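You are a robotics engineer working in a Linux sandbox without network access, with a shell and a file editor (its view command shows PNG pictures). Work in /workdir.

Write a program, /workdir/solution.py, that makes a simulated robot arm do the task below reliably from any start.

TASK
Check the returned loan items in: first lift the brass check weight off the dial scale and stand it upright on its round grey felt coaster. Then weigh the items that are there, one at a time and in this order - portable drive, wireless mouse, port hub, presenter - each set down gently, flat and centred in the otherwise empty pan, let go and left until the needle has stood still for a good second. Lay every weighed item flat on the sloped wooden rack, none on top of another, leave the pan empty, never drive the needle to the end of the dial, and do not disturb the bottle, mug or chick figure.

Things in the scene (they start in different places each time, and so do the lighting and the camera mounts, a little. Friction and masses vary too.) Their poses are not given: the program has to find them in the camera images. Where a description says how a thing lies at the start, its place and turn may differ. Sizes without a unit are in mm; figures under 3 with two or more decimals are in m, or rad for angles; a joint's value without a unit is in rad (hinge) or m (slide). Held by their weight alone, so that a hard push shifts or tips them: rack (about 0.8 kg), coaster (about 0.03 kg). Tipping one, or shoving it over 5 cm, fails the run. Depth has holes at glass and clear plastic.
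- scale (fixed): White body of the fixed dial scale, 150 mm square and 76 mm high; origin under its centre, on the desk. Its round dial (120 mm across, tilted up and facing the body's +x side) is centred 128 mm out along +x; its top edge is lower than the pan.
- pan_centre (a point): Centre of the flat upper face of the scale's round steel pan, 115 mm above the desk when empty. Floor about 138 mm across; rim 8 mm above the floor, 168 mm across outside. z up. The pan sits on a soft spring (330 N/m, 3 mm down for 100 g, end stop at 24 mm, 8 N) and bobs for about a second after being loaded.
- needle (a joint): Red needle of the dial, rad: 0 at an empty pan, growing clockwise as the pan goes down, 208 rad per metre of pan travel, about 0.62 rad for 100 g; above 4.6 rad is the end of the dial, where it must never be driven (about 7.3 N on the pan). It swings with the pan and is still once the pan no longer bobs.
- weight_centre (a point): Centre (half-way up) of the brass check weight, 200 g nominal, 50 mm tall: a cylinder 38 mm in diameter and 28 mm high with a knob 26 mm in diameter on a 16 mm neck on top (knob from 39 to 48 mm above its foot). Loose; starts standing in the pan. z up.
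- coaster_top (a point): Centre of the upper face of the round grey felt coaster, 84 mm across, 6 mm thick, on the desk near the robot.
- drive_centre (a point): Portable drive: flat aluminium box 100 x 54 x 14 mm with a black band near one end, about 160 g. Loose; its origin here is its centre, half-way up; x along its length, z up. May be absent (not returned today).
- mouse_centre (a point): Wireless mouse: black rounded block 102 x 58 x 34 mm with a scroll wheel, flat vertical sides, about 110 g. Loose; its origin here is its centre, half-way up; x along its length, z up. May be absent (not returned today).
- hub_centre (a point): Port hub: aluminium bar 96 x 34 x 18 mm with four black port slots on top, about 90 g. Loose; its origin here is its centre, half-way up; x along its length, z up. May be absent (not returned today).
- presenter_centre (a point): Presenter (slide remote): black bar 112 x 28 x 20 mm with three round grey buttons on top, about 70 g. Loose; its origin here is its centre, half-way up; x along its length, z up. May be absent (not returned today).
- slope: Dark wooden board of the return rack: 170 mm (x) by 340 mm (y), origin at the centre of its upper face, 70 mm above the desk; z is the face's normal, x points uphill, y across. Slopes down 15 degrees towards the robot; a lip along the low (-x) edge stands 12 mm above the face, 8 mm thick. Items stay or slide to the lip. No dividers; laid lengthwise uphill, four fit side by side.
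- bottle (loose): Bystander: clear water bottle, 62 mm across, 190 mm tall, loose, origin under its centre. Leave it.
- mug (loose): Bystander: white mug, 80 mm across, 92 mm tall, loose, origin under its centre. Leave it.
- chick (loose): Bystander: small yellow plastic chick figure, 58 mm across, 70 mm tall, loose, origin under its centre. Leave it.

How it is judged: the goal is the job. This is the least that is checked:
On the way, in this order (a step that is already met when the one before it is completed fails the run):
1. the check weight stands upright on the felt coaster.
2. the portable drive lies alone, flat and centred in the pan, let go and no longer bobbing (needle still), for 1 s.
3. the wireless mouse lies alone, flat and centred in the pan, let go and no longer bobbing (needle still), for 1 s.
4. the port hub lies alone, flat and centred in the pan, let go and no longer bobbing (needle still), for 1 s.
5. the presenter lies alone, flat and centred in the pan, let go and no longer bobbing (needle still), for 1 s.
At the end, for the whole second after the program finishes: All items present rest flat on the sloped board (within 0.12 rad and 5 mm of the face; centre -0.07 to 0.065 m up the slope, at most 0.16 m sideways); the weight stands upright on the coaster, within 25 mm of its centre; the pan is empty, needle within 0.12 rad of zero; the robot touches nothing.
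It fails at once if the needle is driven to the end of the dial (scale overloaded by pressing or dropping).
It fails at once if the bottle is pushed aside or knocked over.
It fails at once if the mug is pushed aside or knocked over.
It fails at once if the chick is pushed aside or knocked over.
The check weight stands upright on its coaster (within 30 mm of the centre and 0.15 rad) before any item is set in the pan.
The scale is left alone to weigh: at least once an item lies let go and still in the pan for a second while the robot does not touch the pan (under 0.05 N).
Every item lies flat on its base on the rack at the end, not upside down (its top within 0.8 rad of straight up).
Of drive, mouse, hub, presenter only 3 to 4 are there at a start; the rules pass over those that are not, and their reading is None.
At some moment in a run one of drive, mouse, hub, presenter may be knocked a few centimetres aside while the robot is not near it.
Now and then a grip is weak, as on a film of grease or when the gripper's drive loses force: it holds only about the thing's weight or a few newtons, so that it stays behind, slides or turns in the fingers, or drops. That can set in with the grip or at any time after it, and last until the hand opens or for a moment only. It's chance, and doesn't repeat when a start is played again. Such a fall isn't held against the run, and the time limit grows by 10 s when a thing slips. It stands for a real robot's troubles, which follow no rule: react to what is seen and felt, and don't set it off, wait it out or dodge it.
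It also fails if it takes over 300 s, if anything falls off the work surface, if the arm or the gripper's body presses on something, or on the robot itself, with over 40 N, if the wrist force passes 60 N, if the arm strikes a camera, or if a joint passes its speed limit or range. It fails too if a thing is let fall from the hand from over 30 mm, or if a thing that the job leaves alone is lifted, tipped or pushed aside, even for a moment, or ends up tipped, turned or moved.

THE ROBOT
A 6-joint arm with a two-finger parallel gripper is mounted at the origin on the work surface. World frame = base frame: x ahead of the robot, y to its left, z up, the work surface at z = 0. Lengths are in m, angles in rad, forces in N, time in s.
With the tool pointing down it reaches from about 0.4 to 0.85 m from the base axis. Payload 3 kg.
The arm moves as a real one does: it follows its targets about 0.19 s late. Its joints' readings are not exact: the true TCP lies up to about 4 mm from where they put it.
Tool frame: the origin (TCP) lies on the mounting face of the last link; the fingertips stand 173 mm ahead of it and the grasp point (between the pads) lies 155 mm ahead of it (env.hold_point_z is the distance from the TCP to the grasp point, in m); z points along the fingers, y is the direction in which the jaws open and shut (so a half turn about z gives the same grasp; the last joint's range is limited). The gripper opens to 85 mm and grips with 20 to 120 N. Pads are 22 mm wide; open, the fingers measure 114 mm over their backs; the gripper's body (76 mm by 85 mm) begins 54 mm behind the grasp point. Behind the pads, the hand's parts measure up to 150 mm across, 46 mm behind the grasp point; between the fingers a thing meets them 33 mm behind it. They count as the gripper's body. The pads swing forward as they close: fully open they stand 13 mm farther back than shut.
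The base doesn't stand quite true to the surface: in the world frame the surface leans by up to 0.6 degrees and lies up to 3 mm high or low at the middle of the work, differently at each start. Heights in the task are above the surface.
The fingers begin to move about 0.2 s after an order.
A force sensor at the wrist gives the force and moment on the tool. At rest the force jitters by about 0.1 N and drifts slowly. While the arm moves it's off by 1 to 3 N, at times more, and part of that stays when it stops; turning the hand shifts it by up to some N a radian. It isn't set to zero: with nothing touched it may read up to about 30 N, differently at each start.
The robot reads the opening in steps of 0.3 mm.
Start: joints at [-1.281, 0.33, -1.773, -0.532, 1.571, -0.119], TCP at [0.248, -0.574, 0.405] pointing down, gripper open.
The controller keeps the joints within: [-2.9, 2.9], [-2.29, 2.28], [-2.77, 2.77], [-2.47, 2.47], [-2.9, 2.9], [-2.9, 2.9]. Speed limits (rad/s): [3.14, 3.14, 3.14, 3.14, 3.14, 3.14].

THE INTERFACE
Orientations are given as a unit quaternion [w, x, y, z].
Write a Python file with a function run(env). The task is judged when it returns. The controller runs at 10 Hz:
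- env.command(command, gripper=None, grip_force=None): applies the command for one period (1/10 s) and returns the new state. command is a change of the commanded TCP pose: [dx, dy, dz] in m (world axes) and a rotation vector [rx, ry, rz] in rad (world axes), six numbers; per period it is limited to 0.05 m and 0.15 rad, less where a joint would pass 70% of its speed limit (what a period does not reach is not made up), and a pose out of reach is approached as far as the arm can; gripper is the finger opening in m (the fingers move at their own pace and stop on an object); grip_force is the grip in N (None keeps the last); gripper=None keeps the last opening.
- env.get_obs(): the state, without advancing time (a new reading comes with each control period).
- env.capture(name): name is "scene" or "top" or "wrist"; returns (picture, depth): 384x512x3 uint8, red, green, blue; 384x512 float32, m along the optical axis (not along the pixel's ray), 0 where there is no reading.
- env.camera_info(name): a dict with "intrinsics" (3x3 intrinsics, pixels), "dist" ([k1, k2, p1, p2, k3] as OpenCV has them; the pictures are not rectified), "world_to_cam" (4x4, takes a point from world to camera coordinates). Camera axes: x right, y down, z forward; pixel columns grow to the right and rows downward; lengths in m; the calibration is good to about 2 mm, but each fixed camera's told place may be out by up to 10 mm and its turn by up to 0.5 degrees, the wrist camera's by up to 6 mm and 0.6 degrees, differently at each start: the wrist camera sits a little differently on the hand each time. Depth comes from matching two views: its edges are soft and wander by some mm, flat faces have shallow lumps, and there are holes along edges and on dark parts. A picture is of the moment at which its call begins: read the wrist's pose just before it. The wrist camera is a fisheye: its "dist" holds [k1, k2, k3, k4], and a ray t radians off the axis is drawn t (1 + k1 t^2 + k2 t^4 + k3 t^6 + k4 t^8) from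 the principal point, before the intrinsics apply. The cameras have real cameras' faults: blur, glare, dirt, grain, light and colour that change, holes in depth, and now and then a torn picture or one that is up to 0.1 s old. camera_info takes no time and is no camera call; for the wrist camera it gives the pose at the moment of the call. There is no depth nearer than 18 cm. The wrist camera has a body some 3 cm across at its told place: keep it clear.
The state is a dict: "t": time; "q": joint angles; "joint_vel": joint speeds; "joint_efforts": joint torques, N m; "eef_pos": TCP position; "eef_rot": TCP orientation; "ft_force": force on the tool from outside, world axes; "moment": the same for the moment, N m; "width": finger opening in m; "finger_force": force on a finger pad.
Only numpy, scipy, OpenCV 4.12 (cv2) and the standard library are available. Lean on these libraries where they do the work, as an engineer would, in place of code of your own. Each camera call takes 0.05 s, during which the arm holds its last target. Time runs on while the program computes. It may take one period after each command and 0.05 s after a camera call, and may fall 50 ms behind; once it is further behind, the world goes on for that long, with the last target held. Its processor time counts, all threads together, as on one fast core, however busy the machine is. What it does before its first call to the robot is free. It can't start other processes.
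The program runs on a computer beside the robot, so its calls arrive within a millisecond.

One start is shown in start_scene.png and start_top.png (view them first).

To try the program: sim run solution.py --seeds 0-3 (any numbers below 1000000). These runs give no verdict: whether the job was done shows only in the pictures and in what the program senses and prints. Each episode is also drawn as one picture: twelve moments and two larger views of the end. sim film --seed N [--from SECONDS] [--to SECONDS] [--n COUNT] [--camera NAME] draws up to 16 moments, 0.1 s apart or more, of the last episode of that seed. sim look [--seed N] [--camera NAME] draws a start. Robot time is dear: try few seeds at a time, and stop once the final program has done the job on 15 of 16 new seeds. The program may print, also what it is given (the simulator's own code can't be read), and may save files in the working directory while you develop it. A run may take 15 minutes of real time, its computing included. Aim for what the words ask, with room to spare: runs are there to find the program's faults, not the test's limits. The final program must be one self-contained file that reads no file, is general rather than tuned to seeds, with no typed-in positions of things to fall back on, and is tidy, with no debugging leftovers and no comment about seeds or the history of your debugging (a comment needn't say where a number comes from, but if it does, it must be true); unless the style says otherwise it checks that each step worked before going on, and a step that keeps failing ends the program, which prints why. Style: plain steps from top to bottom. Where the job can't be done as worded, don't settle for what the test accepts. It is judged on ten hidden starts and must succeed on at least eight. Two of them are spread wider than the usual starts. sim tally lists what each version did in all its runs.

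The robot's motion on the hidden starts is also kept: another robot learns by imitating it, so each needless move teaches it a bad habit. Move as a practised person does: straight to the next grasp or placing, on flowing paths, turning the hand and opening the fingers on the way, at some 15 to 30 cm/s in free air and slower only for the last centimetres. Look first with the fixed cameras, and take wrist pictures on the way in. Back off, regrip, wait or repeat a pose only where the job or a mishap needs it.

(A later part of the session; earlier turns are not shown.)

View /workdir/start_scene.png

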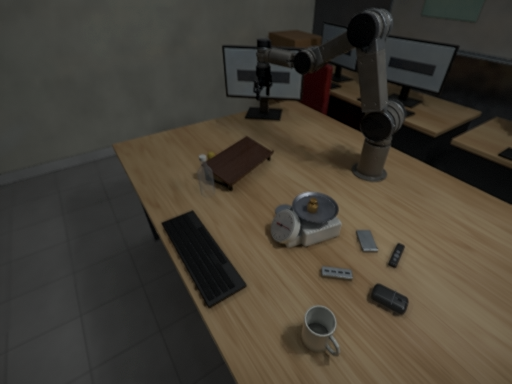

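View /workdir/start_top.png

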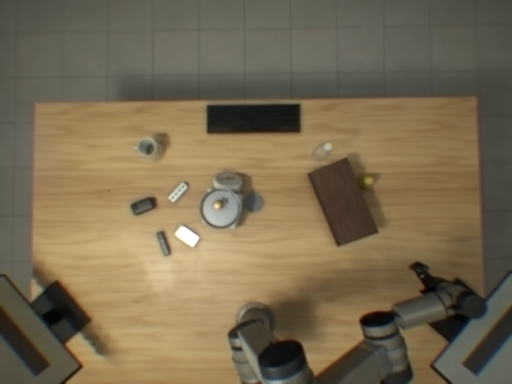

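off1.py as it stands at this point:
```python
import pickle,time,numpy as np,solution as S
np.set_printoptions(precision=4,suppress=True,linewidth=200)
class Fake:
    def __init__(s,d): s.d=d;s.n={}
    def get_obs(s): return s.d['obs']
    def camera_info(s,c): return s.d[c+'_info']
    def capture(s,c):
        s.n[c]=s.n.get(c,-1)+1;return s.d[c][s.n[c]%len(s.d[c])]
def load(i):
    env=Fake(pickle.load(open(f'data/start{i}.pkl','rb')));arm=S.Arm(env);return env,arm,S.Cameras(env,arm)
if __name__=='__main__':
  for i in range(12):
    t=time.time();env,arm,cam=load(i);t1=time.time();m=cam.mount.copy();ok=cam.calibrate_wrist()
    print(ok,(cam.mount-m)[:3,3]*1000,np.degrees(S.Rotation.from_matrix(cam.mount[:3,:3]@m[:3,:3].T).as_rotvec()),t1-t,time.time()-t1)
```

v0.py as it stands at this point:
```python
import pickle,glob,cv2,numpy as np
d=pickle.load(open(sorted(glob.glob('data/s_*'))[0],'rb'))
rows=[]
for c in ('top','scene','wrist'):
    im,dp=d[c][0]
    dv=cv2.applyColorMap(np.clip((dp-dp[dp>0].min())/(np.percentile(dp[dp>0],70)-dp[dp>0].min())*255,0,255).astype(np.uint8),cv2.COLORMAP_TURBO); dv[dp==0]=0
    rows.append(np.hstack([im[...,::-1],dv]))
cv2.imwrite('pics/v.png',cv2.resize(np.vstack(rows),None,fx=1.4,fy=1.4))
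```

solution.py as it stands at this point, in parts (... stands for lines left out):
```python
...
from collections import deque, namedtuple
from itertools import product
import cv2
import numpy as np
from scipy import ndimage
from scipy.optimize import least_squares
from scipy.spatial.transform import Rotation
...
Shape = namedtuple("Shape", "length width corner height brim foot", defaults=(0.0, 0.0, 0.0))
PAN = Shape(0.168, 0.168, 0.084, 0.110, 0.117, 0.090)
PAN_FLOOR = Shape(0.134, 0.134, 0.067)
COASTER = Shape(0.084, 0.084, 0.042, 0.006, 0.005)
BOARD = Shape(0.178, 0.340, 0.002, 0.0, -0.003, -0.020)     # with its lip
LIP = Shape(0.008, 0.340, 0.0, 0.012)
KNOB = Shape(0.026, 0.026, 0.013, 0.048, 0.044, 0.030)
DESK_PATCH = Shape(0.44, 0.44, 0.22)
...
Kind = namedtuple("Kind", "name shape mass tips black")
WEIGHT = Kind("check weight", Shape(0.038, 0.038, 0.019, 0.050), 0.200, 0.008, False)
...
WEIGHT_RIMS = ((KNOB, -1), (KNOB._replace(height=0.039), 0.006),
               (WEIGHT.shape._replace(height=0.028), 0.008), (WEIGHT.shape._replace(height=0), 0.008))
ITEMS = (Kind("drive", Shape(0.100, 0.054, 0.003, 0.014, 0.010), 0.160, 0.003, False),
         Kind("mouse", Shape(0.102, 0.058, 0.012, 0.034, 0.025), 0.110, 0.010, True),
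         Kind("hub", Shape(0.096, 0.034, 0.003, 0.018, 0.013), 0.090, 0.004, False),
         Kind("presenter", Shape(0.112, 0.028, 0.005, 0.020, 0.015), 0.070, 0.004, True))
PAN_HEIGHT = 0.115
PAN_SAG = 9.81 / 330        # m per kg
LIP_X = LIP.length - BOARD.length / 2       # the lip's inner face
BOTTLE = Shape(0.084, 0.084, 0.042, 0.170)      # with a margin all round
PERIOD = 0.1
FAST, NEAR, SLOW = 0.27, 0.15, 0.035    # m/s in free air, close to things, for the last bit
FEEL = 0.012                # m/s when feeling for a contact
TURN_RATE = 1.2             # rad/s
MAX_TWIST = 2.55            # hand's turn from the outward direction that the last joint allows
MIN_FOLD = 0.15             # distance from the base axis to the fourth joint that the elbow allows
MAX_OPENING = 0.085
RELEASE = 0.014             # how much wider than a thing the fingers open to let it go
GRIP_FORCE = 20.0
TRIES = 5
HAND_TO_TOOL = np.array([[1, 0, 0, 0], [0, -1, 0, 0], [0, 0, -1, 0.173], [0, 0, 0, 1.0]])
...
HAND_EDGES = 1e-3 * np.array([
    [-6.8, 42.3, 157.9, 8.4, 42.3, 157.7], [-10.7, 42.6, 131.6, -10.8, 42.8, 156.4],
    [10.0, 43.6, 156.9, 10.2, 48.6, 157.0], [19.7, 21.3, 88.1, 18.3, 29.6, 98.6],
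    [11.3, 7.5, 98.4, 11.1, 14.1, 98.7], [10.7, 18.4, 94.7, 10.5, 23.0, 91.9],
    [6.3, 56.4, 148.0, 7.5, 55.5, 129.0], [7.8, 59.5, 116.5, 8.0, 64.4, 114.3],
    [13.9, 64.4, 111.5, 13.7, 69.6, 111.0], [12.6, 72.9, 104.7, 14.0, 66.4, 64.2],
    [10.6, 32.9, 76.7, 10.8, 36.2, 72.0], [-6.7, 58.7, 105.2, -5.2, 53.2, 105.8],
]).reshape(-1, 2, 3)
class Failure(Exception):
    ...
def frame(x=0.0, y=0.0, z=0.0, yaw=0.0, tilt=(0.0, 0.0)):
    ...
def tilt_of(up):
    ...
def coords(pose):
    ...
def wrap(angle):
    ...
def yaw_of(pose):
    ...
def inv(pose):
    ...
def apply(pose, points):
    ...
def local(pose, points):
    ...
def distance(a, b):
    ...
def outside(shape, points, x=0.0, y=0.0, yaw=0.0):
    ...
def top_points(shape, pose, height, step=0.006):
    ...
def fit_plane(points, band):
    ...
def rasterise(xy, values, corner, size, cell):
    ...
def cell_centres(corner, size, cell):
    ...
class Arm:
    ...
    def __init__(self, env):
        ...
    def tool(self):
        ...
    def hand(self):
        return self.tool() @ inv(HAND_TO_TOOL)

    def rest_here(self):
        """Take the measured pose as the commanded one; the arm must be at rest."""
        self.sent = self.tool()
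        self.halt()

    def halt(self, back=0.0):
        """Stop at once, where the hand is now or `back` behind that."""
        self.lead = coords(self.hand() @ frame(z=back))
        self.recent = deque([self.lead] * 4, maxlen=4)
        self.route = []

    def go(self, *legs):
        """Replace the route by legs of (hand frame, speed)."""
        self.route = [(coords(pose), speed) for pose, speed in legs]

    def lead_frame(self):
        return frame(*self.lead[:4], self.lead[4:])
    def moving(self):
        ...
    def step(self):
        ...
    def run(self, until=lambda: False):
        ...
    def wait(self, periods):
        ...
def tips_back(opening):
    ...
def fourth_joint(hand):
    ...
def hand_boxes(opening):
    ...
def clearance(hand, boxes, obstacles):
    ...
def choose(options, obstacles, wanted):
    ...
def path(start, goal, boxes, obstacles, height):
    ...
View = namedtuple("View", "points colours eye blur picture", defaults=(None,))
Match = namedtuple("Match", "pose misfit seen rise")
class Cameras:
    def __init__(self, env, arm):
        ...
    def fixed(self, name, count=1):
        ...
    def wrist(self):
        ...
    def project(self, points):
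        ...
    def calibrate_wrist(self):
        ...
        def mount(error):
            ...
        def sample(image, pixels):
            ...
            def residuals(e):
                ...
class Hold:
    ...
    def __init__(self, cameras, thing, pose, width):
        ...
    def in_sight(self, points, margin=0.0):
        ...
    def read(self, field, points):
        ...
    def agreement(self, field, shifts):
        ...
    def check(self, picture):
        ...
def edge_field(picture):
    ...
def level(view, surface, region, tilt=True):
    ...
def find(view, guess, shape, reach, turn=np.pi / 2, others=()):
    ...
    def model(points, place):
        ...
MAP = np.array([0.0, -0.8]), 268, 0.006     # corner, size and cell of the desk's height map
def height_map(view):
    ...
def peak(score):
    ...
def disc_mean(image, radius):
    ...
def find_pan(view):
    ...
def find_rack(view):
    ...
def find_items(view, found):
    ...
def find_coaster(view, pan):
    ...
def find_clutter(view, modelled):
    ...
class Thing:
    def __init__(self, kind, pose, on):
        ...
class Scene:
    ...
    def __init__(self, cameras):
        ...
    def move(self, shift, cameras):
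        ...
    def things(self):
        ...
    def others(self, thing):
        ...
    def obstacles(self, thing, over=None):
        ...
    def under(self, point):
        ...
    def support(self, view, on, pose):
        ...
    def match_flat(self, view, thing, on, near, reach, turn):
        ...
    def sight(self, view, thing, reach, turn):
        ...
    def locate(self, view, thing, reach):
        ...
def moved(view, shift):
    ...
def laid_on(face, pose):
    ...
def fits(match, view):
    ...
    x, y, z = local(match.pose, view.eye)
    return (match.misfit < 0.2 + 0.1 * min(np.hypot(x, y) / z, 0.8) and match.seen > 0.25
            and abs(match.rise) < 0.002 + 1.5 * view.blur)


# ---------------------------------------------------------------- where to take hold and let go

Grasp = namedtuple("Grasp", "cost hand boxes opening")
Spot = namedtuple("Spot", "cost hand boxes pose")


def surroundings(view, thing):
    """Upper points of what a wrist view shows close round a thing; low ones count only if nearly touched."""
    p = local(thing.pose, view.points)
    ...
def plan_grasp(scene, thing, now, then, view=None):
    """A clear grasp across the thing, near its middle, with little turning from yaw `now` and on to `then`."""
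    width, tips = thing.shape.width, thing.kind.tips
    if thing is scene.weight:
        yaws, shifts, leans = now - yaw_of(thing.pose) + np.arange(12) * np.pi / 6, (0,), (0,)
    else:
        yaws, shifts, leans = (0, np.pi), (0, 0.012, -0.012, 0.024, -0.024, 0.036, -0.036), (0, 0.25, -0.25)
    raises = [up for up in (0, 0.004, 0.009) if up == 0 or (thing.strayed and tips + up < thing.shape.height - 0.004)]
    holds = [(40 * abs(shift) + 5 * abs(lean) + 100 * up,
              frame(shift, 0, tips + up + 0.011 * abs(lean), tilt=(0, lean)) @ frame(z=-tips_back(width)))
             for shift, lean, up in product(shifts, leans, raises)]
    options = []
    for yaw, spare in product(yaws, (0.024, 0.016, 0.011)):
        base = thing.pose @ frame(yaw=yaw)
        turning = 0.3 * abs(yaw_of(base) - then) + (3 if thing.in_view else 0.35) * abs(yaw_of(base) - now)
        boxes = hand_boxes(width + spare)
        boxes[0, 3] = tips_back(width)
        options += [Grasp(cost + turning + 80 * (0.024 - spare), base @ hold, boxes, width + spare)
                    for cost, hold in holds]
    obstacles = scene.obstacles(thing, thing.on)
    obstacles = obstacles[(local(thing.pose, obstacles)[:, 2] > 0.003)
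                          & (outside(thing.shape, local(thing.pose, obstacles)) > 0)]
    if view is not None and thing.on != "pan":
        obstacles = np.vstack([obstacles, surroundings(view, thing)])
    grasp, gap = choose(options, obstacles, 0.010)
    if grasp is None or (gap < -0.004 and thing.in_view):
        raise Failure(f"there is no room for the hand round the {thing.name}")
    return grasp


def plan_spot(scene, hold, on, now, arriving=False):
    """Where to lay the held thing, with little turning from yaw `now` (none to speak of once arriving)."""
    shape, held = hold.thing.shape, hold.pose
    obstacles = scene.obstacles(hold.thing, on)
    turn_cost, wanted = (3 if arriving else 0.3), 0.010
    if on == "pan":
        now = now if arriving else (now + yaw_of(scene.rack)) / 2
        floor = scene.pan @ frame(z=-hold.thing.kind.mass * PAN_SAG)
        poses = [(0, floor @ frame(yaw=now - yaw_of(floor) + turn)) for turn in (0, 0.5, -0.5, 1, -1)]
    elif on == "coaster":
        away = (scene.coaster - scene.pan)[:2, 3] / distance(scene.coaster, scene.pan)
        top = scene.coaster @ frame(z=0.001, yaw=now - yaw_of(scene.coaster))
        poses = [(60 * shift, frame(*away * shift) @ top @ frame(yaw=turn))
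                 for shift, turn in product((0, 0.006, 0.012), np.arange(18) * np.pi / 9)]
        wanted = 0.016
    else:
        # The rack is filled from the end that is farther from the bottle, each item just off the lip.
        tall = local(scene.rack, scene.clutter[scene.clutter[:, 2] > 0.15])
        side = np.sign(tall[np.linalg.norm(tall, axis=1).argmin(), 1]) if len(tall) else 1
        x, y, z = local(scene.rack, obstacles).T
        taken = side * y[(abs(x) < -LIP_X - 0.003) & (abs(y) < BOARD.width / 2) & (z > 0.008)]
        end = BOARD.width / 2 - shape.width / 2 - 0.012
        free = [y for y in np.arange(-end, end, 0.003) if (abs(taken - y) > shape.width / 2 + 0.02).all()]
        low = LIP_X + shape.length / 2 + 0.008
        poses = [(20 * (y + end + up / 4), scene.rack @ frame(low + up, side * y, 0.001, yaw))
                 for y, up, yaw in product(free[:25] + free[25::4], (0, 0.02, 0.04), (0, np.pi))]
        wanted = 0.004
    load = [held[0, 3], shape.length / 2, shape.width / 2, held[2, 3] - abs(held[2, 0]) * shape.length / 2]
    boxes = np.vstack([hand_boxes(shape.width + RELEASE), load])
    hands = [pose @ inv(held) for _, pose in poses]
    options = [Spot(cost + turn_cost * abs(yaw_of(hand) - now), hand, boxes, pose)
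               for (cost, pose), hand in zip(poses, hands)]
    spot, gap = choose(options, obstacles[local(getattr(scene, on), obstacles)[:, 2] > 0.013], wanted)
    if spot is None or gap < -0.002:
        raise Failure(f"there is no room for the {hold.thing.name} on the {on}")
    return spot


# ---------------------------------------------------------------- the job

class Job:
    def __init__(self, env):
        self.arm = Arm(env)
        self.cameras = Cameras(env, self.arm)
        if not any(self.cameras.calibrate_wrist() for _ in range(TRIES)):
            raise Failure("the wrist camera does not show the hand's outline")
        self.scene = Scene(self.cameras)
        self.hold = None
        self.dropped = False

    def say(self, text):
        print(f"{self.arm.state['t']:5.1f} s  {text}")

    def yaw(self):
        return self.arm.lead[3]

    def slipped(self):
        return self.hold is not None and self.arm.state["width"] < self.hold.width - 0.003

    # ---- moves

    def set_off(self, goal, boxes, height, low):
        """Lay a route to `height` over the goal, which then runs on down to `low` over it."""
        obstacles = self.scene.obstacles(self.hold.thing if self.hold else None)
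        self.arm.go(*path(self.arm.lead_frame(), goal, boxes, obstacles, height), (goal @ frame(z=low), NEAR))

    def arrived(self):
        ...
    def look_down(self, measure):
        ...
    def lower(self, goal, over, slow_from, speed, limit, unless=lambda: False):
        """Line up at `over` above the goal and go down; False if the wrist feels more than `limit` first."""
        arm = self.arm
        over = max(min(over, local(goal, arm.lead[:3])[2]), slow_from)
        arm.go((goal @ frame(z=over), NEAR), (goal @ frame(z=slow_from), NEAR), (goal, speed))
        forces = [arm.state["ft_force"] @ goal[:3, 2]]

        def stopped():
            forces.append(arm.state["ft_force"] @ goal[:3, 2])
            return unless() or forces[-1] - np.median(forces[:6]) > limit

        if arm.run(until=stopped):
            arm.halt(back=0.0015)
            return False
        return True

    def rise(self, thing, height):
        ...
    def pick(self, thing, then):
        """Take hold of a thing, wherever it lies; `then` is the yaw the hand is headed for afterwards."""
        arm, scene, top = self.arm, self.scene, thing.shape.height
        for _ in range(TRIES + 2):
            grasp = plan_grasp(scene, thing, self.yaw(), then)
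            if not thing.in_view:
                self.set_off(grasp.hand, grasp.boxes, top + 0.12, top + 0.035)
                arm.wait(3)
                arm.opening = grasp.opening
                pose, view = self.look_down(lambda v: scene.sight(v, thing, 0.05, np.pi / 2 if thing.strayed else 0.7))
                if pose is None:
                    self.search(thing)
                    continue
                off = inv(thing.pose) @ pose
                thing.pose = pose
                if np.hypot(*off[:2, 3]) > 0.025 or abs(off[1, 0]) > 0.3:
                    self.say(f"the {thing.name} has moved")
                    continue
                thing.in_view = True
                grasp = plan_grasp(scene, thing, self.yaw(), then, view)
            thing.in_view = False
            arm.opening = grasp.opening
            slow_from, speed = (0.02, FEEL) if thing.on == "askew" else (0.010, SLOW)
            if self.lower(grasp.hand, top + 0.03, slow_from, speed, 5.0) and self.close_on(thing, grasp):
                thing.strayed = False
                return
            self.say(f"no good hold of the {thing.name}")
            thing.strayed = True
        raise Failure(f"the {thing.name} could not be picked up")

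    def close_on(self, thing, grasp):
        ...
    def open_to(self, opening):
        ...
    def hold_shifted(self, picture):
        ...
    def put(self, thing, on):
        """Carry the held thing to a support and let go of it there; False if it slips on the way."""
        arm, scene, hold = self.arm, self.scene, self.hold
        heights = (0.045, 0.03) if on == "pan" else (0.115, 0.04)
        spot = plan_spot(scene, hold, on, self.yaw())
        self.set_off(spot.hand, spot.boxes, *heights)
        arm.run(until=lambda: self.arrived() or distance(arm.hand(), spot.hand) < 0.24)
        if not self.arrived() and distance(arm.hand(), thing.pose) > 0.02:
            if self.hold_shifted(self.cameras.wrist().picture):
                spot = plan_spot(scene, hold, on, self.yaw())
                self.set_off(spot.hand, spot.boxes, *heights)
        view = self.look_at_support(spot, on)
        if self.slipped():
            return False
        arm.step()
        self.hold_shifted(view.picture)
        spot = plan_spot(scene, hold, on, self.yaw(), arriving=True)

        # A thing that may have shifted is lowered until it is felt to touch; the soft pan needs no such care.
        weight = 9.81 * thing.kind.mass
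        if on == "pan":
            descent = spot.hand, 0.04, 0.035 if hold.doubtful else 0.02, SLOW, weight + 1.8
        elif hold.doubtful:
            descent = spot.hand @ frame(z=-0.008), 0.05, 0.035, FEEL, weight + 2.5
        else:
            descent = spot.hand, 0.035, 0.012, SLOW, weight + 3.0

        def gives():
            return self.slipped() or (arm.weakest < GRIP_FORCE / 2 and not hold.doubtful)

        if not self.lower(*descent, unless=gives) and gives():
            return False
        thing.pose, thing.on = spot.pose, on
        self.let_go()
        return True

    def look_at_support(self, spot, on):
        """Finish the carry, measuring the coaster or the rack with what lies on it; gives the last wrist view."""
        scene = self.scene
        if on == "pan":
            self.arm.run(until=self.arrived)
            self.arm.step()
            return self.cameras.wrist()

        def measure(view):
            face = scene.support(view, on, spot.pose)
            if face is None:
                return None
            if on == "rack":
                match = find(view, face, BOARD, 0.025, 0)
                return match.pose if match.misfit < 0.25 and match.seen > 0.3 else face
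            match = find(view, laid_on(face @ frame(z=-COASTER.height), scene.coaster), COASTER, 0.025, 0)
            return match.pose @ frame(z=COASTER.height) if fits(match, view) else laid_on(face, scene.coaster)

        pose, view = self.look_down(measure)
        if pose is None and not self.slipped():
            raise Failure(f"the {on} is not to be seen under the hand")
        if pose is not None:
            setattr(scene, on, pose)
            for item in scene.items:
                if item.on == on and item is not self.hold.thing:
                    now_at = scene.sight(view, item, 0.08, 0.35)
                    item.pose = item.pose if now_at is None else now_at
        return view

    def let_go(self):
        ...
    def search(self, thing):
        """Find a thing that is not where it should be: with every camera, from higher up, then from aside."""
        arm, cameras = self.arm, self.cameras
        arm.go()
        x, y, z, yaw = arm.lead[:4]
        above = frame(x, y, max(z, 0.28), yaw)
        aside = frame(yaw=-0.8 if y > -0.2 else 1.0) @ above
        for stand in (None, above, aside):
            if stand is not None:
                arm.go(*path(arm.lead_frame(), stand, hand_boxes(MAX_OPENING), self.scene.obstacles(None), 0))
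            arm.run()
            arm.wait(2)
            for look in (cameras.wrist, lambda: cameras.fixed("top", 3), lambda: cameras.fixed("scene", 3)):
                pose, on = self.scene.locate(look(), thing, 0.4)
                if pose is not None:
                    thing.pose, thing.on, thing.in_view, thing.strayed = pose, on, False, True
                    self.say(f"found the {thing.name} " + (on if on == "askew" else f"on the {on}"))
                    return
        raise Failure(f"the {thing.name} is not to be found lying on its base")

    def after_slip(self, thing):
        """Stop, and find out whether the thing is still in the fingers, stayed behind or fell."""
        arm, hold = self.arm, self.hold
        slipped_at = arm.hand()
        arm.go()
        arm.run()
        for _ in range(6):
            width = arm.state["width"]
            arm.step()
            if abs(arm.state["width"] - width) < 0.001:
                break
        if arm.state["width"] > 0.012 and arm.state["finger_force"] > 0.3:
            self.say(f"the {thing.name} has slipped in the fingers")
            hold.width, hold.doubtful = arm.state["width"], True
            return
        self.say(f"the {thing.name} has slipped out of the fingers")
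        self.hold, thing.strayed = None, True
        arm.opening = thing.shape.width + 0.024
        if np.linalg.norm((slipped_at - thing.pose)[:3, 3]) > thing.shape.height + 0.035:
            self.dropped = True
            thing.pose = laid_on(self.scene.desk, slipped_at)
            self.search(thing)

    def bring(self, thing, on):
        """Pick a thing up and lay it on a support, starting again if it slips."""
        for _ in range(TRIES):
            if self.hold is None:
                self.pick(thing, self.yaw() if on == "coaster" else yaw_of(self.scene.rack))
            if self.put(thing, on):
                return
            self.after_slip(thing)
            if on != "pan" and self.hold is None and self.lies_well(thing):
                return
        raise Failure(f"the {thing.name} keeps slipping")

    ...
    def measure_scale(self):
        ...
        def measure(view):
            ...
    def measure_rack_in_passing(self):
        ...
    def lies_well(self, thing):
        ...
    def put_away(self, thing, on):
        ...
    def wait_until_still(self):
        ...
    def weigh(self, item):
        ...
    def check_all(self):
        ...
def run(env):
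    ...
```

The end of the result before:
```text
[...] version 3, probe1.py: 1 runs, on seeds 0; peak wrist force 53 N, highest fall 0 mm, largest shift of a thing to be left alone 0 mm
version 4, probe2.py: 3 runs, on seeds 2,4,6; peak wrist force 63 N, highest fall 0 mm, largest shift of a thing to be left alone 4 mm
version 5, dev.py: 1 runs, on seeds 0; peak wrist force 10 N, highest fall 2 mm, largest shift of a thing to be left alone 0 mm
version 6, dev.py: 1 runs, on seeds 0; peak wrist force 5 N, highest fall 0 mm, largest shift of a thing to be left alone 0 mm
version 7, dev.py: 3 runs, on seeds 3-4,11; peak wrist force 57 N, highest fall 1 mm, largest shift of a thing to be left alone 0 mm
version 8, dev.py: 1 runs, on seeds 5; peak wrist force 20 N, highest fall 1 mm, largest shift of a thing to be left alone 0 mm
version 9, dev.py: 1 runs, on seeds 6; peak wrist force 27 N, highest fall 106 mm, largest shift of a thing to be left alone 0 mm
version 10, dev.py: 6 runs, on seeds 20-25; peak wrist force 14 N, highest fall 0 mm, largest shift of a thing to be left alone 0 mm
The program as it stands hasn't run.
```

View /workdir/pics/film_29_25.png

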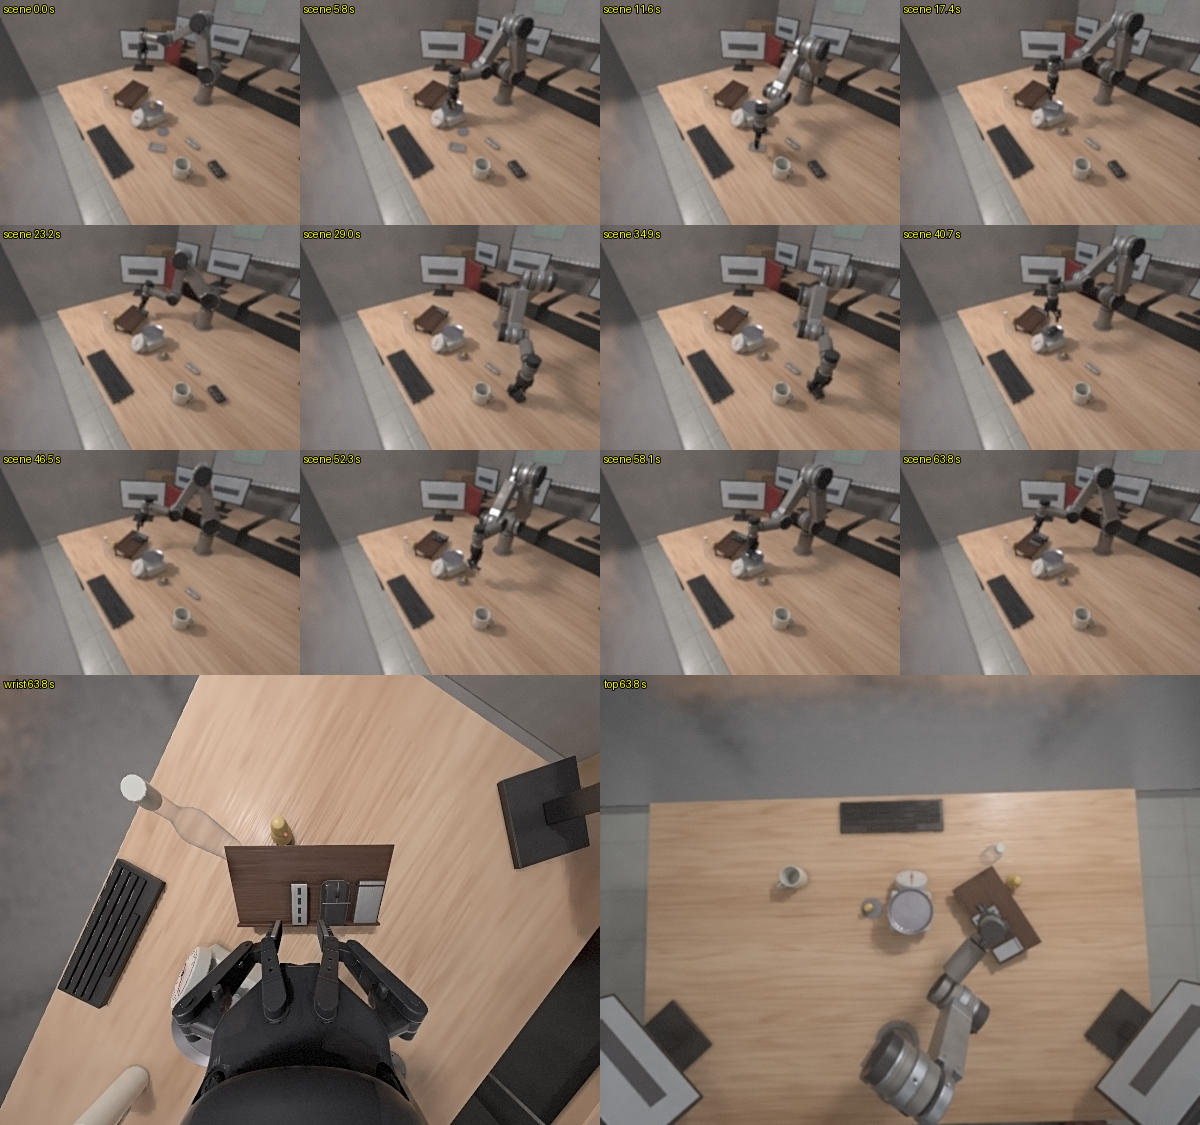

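```bash
cd /workdir; python3 - <<'E'
s=open('solution.py').read()
def rep(a,b):
    global s
    assert s.count(a)==1,(a,s.count(a))
    s=s.replace(a,b)
def between(a,b,new):
    global s
    i=s.index(a);j=s.index(b,i);s=s[:i]+new+s[j:]
rep('''    def halt(self, back=0.0):
        """Stop at once, where the hand is now or `back` behind that."""
        self.lead = coords(self.hand() @ frame(z=back))
''','''    def halt(self, pose):
        """Give up the route and stop at a hand frame close by."""
        self.lead = coords(pose)
''')
rep("        self.halt()\n","        self.halt(self.hand())\n")
rep('''    def go(self, *legs):''','''    def brake(self):
        """Stop where the hand was last sent."""
        self.halt(self.sent @ inv(HAND_TO_TOOL))

    def go(self, *legs):''')
rep("arm.halt(back=0.0015)","arm.halt(arm.hand() @ frame(z=0.0015))")
rep('Grasp = namedtuple("Grasp", "cost hand boxes opening")','Grasp = namedtuple("Grasp", "cost hand boxes opening gap", defaults=(None,))')
rep("    return grasp\n","    return grasp._replace(gap=gap)\n")
rep('''            slow_from, speed = (0.02, FEEL) if thing.on == "askew" else (0.010, SLOW)
''','''            tight = thing.on == "askew" or grasp.gap < 0.002
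            slow_from, speed = (0.035, FEEL) if tight else (0.010, SLOW)
''')
rep("scene.sight(v, thing, 0.05, np.pi / 2 if thing.strayed else 0.7))","scene.sight(v, thing, 0.09, np.pi / 2 if thing.strayed else 0.7))")
rep('''    # ---- moves
''','''    def gives(self):
        """Whether the thing has slipped or, for the first time, the fingers have lost their force."""
        return self.slipped() or (self.arm.weakest < GRIP_FORCE / 2 and not self.hold.doubtful)

    # ---- moves
''')
between("        def gives():","        thing.pose, thing.on = spot.pose",'''        if not self.lower(*descent, unless=self.gives) and self.gives():
            return False
''')
rep('''        arm.run(until=lambda: self.arrived() or distance(arm.hand(), spot.hand) < 0.24)
        if not self.arrived() and distance(arm.hand(), thing.pose) > 0.02:
            if self.hold_shifted(self.cameras.wrist().picture):
                spot = plan_spot(scene, hold, on, self.yaw())
                self.set_off(spot.hand, spot.boxes, *heights)
''','''        arm.run(until=lambda: self.gives() or self.arrived() or self.carried() > 0.03)
        if self.gives():
            return False
        arm.run(until=lambda: self.arrived() or distance(arm.hand(), spot.hand) < 0.24)
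        if not self.arrived() and self.hold_shifted(self.cameras.wrist().picture):
            spot = plan_spot(scene, hold, on, self.yaw())
            self.set_off(spot.hand, spot.boxes, *heights)
''')
rep('''    def gives(self):''','''    def carried(self):
        """How far the held thing has been taken from where it lay."""
        return np.linalg.norm((self.arm.hand() @ self.hold.first_pose - self.hold.thing.pose)[:3, 3])

    def gives(self):''')
between("    def after_slip(","    def bring(",'''    def after_slip(self, thing):
        """Stop, and deal with a thing that has slipped in the fingers, stayed behind or fallen."""
        arm, hold = self.arm, self.hold
        just_lifted, slipped_at = self.carried() < 0.07, arm.hand()
        arm.brake()
        for _ in range(8):
            width = arm.state["width"]
            arm.step()
            if abs(arm.state["width"] - width) < 0.001:
                break
        if arm.state["width"] > 0.012 and arm.state["finger_force"] > 0.3:
            self.say(f"the grip on the {thing.name} has given")
            hold.width, hold.doubtful = arm.state["width"], True
            if not just_lifted:
                return
            self.set_down(thing.pose @ inv(hold.first_pose), thing.on)      # back where it lay, to grip afresh
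            self.open_to(thing.shape.width + RELEASE)
        else:
            self.say(f"the {thing.name} has slipped out of the fingers")
            arm.opening = thing.shape.width + RELEASE
        self.hold, thing.strayed = None, True
        if not just_lifted:
            self.dropped = True
            thing.pose = laid_on(self.scene.desk, slipped_at)
            self.search(thing)

''')
between("        # A thing that may have shifted is lowered","        thing.pose, thing.on = spot.pose",'''        if not self.set_down(spot.hand, on) and self.gives():
            return False
''')
rep('''    def look_at_support(''','''    def set_down(self, goal, on):
        """Lower the held thing. One that may have shifted is lowered until it is felt to touch."""
        weight, doubtful = 9.81 * self.hold.thing.kind.mass, self.hold.doubtful
        if on == "pan":
            return self.lower(goal, 0.04, 0.035 if doubtful else 0.02, SLOW, weight + 1.8, self.gives)
        if doubtful:
            return self.lower(goal @ frame(z=-0.008), 0.05, 0.035, FEEL, weight + 2.5, self.gives)
        return self.lower(goal, 0.035, 0.012, SLOW, weight + 3.0, self.gives)

    def look_at_support(''')
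rep('''        over = max(min(over, local(goal, arm.lead[:3])[2]), slow_from)
        arm.go((goal @ frame(z=over), NEAR), (goal @ frame(z=slow_from), NEAR), (goal, speed))''','''        over = min(over, local(goal, arm.lead[:3])[2])
        arm.go((goal @ frame(z=over), NEAR), (goal @ frame(z=min(slow_from, over)), NEAR), (goal, speed))''')
rep('''        aside = frame(yaw=-0.8 if y > -0.2 else 1.0) @ above
''','''        swing = np.arctan2(y, x) + (-0.8 if y > -0.1 else 1.0)
        aside = frame(yaw=swing) @ frame(0.55, 0, 0.28)
''')
open('solution.py','w').write(s)
E
python3 - <<'E'
import re,glob
d=[]
for f in glob.glob('/workdir/data/r*/ev.txt'):
    prev=None
    for l in open(f):
        m=re.match(r'\s*([\d.]+) pic(\d+) find (\S+) .* z (\S+)',l)
        if m:
            c=(float(m[1]),int(m[2]),m[3],float(m[4]))
            if prev and c[1]==prev[1]+1 and c[2]==prev[2] and c[0]-prev[0]<.25: d.append((round(c[3]-prev[3],1),f[14:17],c))
            prev=c
print(len(d),[x for x in d if abs(x[0])>.7])
E
cat > probe3.py <<'E'
import numpy as np, pickle
def run(env):
    d={'obs':env.get_obs()}
    for c,n in (('wrist',1),('top',3),('scene',2)):
        d[c]=[env.capture(c) for _ in range(n)];d[c+'_info']=env.camera_info(c)
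    pickle.dump(d,open('data/s.pkl','wb'))
E
for s in $(seq 100 129); do sim run probe3.py --seeds $s >/dev/null; mv data/s.pkl data/start$s.pkl; done
cat > off6.py <<'E'
from off1 import *
import cv2,sys
ims=[];fi=S.find_items;fc=S.find_coaster
def f2(v,found):
    r=fi(v,found);LOGF.append(r);return r
def c2(v,p):
    r=fc(v,p);LOGC.append(round(float(r[0]),2));return r
S.find_items=f2;S.find_coaster=c2
for i in list(range(100,130))+(list(range(12)) if len(sys.argv)>1 else []):
    LOGF=[];LOGC=[]
    env,arm,cam=load(i);ok=cam.calibrate_wrist()
    try: sc=S.Scene(cam)
    except S.Failure as e: print(i,e);continue
    txt=''
    for it in sc.items:
        own=[c for c,k,p in LOGF[0] if k is it.kind and S.distance(p,it.pose)<.03];riv=[c for c,k,p in LOGF[0] if k is not it.kind and S.distance(p,it.pose)<.04]
        g=S.plan_grasp(sc,it,-1.1,-1.1);txt+=' %s %.2f/%.2f g%d'%(it.name[0],min(own+[9]),min(riv+[9]),min(g.gap*1e3,99))
    false=[round(float(min([c for c,k,p in F if all(S.distance(p,it.pose)>.04 for it in sc.items)]+[9])),2) for F in LOGF]
    tall=sc.clutter[sc.clutter[:,2]>.15]
    print(i,ok,np.round((cam.mount-cam.told_mount)[:3,3]*1e3),txt,'false',false,'coaster',LOGC,'tall',len(tall),'fold %.3f'%S.fourth_joint(sc.coaster)[0])
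    im=env.d['top'][0][0][...,::-1].copy();im=cv2.resize(im,None,fx=2,fy=2);info=env.d['top_info']
    def px(P):
        Q=S.apply(info['world_to_cam']@S.inv(cam.correction['top']),np.atleast_2d(P));return np.int32(2*(Q@info['intrinsics'].T)[:,:2]/Q[:,2:])
    for it in sc.items: cv2.putText(im,it.name[0].upper(),tuple(px(it.pose[:3,3])[0]+[10,-8]),0,.7,(0,0,255),2)
    for P in (sc.coaster,sc.weight.pose,sc.rack): cv2.circle(im,tuple(px(P[:3,3])[0]),3,(0,255,0),-1)
    for u in px(tall): im[u[1],u[0]]=(255,0,0)
    im=im[240:600,220:820];cv2.putText(im,str(i),(5,20),0,.7,(255,255,255),2);ims.append(cv2.resize(im,None,fx=.66,fy=.66,interpolation=cv2.INTER_AREA))
cv2.imwrite('pics/v.png',np.vstack([np.hstack(ims[i:i+5]) for i in range(0,30,5)]))
E
OMP_NUM_THREADS=1 OPENBLAS_NUM_THREADS=1 python3 off6.py all
```

View /workdir/pics/v.png

```text
127 [(-0.9, 'r11', (3.5, 8, '170x340', 62.4)), (-6.8, 'r6/', (78.4, 108, '96x34', 58.5)), (-7.4, 'r6/', (95.2, 126, '112x28', 4.1)), (-7.3, 'r6/', (97.0, 129, '112x28', 4.2)), (-7.5, 'r6/', (98.8, 132, '112x28', 4.2)), (-7.3, 'r6/', (100.6, 135, '112x28', 4.2)), (-7.5, 'r6/', (104.4, 141, '112x28', 4.1)), (-1.3, 'r3/', (3.3, 8, '170x340', 62.4)), (-0.8, 'r24', (2.3, 7, '178x340', 62.0))]
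100 True [ 5.  1. -1.]  d 0.17/0.30 g37 h 0.14/0.27 g42 p 0.14/0.23 g21 false [0.33, 0.49] coaster [1.16] tall 114 fold 0.293
101 True [4. 0. 0.]  m 0.13/0.48 g29 h 0.15/0.33 g9 p 0.11/0.24 g34 false [0.37, 0.44] coaster [1.04] tall 121 fold 0.182
102 True [ 0.  2. -7.]  d 0.13/0.29 g49 m 0.12/0.48 g99 h 0.11/0.23 g63 false [0.34, 0.39] coaster [1.11] tall 114 fold 0.225
103 True [ 4. -2. -2.]  d 0.13/0.29 g32 m 0.12/0.51 g99 p 0.11/0.26 g36 false [0.34, 0.42] coaster [0.81] tall 120 fold 0.189
104 True [ 5.  2. -0.]  m 0.08/0.47 g80 h 0.12/0.24 g10 p 0.10/0.25 g11 false [0.35, 0.32] coaster [1.05] tall 108 fold 0.191
105 True [ 1. -4. -1.]  d 0.11/0.28 g55 m 0.09/0.52 g53 h 0.15/0.27 g51 p 0.15/0.23 g35 false [0.38] coaster [0.99] tall 114 fold 0.249
106 True [ 1. -1.  0.]  d 0.13/0.27 g13 m 0.08/0.46 g43 h 0.11/0.28 g16 false [0.33, 0.35] coaster [0.98] tall 112 fold 0.193
107 True [ 3. -1. -3.]  d 0.12/0.27 g51 m 0.10/0.48 g35 p 0.12/0.24 g54 false [0.37, 0.4] coaster [0.97] tall 113 fold 0.230
108 True [ 6.  1. -5.]  m 0.10/0.48 g27 h 0.13/0.28 g26 p 0.11/0.25 g34 false [9.0, 0.27] coaster [0.88] tall 111 fold 0.184
109 True [ 1. -4. -1.]  d 0.14/0.27 g72 m 0.10/0.51 g58 h 0.11/0.26 g18 p 0.11/0.25 g-2 false [0.85] coaster [0.95] tall 124 fold 0.253
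110 True [5. 0. 1.]  d 0.13/0.31 g39 h 0.12/0.22 g41 p 0.09/0.28 g77 false [0.31, 0.46] coaster [0.98] tall 113 fold 0.258
111 True [ 4. -0. -1.]  m 0.10/0.50 g65 h 0.13/0.29 g38 p 0.12/0.24 g48 false [9.0, 9.0] coaster [0.95] tall 110 fold 0.193
112 True [ 1. -2. -0.]  d 0.16/0.30 g27 m 0.09/0.51 g42 h 0.15/0.26 g69 false [0.34, 0.38] coaster [1.13] tall 107 fold 0.303
113 True [-3.  1. -2.]  d 0.13/0.31 g14 m 0.12/0.49 g85 h 0.12/0.24 g48 p 0.12/0.27 g14 false [0.33] coaster [0.99] tall 119 fold 0.197
114 True [ 4.  0. -4.]  d 0.11/0.27 g99 m 0.10/0.41 g76 h 0.11/0.26 g53 p 0.13/0.26 g37 false [9.0] coaster [1.09] tall 107 fold 0.266
115 True [ 1.  0. -7.]  d 0.12/0.26 g50 m 0.12/0.52 g27 h 0.10/0.26 g59 p 0.19/0.23 g55 false [9.0] coaster [1.1] tall 114 fold 0.192
116 True [-2.  3. -2.]  d 0.15/0.27 g14 m 0.17/0.42 g99 h 0.16/0.26 g7 p 0.22/0.24 g30 false [0.34] coaster [0.87] tall 109 fold 0.213
117 True [ 0.  1. -7.]  d 0.16/0.28 g16 m 0.11/0.47 g70 p 0.11/0.25 g44 false [0.38, 0.3] coaster [0.95] tall 112 fold 0.240
118 True [ 1.  2. -4.]  d 0.16/0.27 g67 m 0.11/0.51 g15 h 0.12/0.24 g20 p 0.22/0.15 g79 false [9.0, 0.36] coaster [0.93] tall 108 fold 0.197
119 True [ 6. -1.  1.]  d 0.12/0.25 g94 m 0.14/0.47 g35 h 0.13/0.28 g16 p 0.10/0.28 g41 false [0.33] coaster [0.95] tall 106 fold 0.205
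120 True [ 2.  3. -3.]  d 0.11/0.28 g22 h 0.14/0.28 g9 p 0.13/0.28 g17 false [0.42, 9.0] coaster [0.98] tall 112 fold 0.194
121 True [-1. -3.  0.]  d 0.13/0.28 g35 m 0.12/0.50 g33 h 0.10/0.27 g99 false [9.0, 0.38] coaster [0.98] tall 108 fold 0.190
122 True [ 4. -1. -5.]  d 0.14/0.26 g67 m 0.11/0.52 g34 h 0.11/0.26 g52 p 0.09/0.28 g70 false [0.37] coaster [0.93] tall 110 fold 0.301
123 True [3. 1. 1.]  d 0.12/0.30 g64 m 0.07/0.51 g94 h 0.15/0.21 g47 p 0.12/0.28 g21 false [0.34] coaster [1.01] tall 110 fold 0.201
124 True [ 6.  0. -3.]  d 0.12/0.28 g67 m 0.09/0.49 g96 h 0.11/0.24 g98 false [0.31, 0.34] coaster [1.05] tall 111 fold 0.229
125 True [ 1. -2. -1.]  d 0.14/0.26 g19 m 0.14/0.49 g75 h 0.09/0.26 g30 p 0.18/0.18 g44 false [9.0] coaster [0.72] tall 114 fold 0.242
126 True [ 4.  3. -2.]  d 0.14/0.32 g30 m 0.11/0.48 g14 h 0.11/0.28 g28 p 0.12/0.30 g10 false [0.88] coaster [1.07] tall 105 fold 0.304
127 True [ 4.  1. -4.]  d 0.15/0.32 g29 m 0.09/0.52 g23 h 0.13/0.28 g7 false [0.34, 0.41] coaster [0.89] tall 114 fold 0.257
128 True [-2. -4. -2.]  m 0.07/0.50 g26 h 0.13/0.25 g42 p 0.14/0.25 g44 false [9.0, 0.32] coaster [1.14] tall 127 fold 0.223
129 True [ 4.  2. -4.]  d 0.11/0.27 g39 m 0.11/0.52 g52 p 0.12/0.24 g15 false [0.35, 0.34] coaster [0.96] tall 107 fold 0.206
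0 True [ 5. -2.  0.]  d 0.13/0.29 g99 m 0.14/0.48 g26 h 0.11/0.26 g36 p 0.10/0.22 g13 false [0.33] coaster [0.78] tall 119 fold 0.309
1 True [ 4.  4. -1.]  m 0.09/0.48 g99 h 0.11/0.24 g42 p 0.14/0.21 g65 false [0.4, 0.5] coaster [0.94] tall 111 fold 0.193
2 True [ 6. -0. -2.]  m 0.14/0.50 g91 h 0.14/0.25 g68 p 0.11/0.27 g50 false [0.33, 0.33] coaster [0.98] tall 113 fold 0.317
3 True [ 1. -1.  1.]  d 0.14/0.26 g89 m 0.07/0.49 g85 h 0.13/0.28 g25 p 0.11/0.24 g41 false [0.35] coaster [0.86] tall 117 fold 0.326
4 True [ 1.  0. -6.]  d 0.16/0.27 g99 m 0.10/0.50 g54 h 0.12/0.26 g18 p 0.12/0.26 g51 false [0.32] coaster [1.22] tall 110 fold 0.181
5 True [-2. -1. -4.]  d 0.16/0.33 g32 m 0.10/0.46 g66 h 0.11/0.25 g25 p 0.12/0.27 g47 false [0.33] coaster [1.2] tall 119 fold 0.228
6 True [ 1. -2.  2.]  d 0.14/0.29 g50 m 0.10/0.47 g99 h 0.14/0.26 g18 p 0.09/0.25 g99 false [0.34] coaster [0.98] tall 117 fold 0.194
7 True [ 1.  2. -1.]  d 0.16/0.28 g19 m 0.12/0.48 g23 h 0.12/0.31 g34 p 0.10/0.25 g20 false [0.41] coaster [1.17] tall 104 fold 0.181
8 True [ 3.  3. -1.]  d 0.13/0.31 g99 h 0.12/0.25 g99 p 0.11/0.30 g12 false [0.29, 0.36] coaster [1.1] tall 112 fold 0.180
9 True [ 2. -2.  0.]  m 0.11/0.49 g11 h 0.13/0.28 g99 p 0.13/0.22 g43 false [0.32, 0.31] coaster [0.89] tall 113 fold 0.261
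10 True [ 5.  3. -4.]  d 0.13/0.28 g29 m 0.08/0.50 g57 h 0.11/0.26 g97 p 0.12/0.25 g78 false [0.34] coaster [0.95] tall 115 fold 0.279
11 True [ 6. -0. -3.]  d 0.15/0.32 g43 m 0.11/0.52 g17 h 0.11/0.27 g31 p 0.11/0.27 g82 false [0.35] coaster [0.75] tall 115 fold 0.253
```

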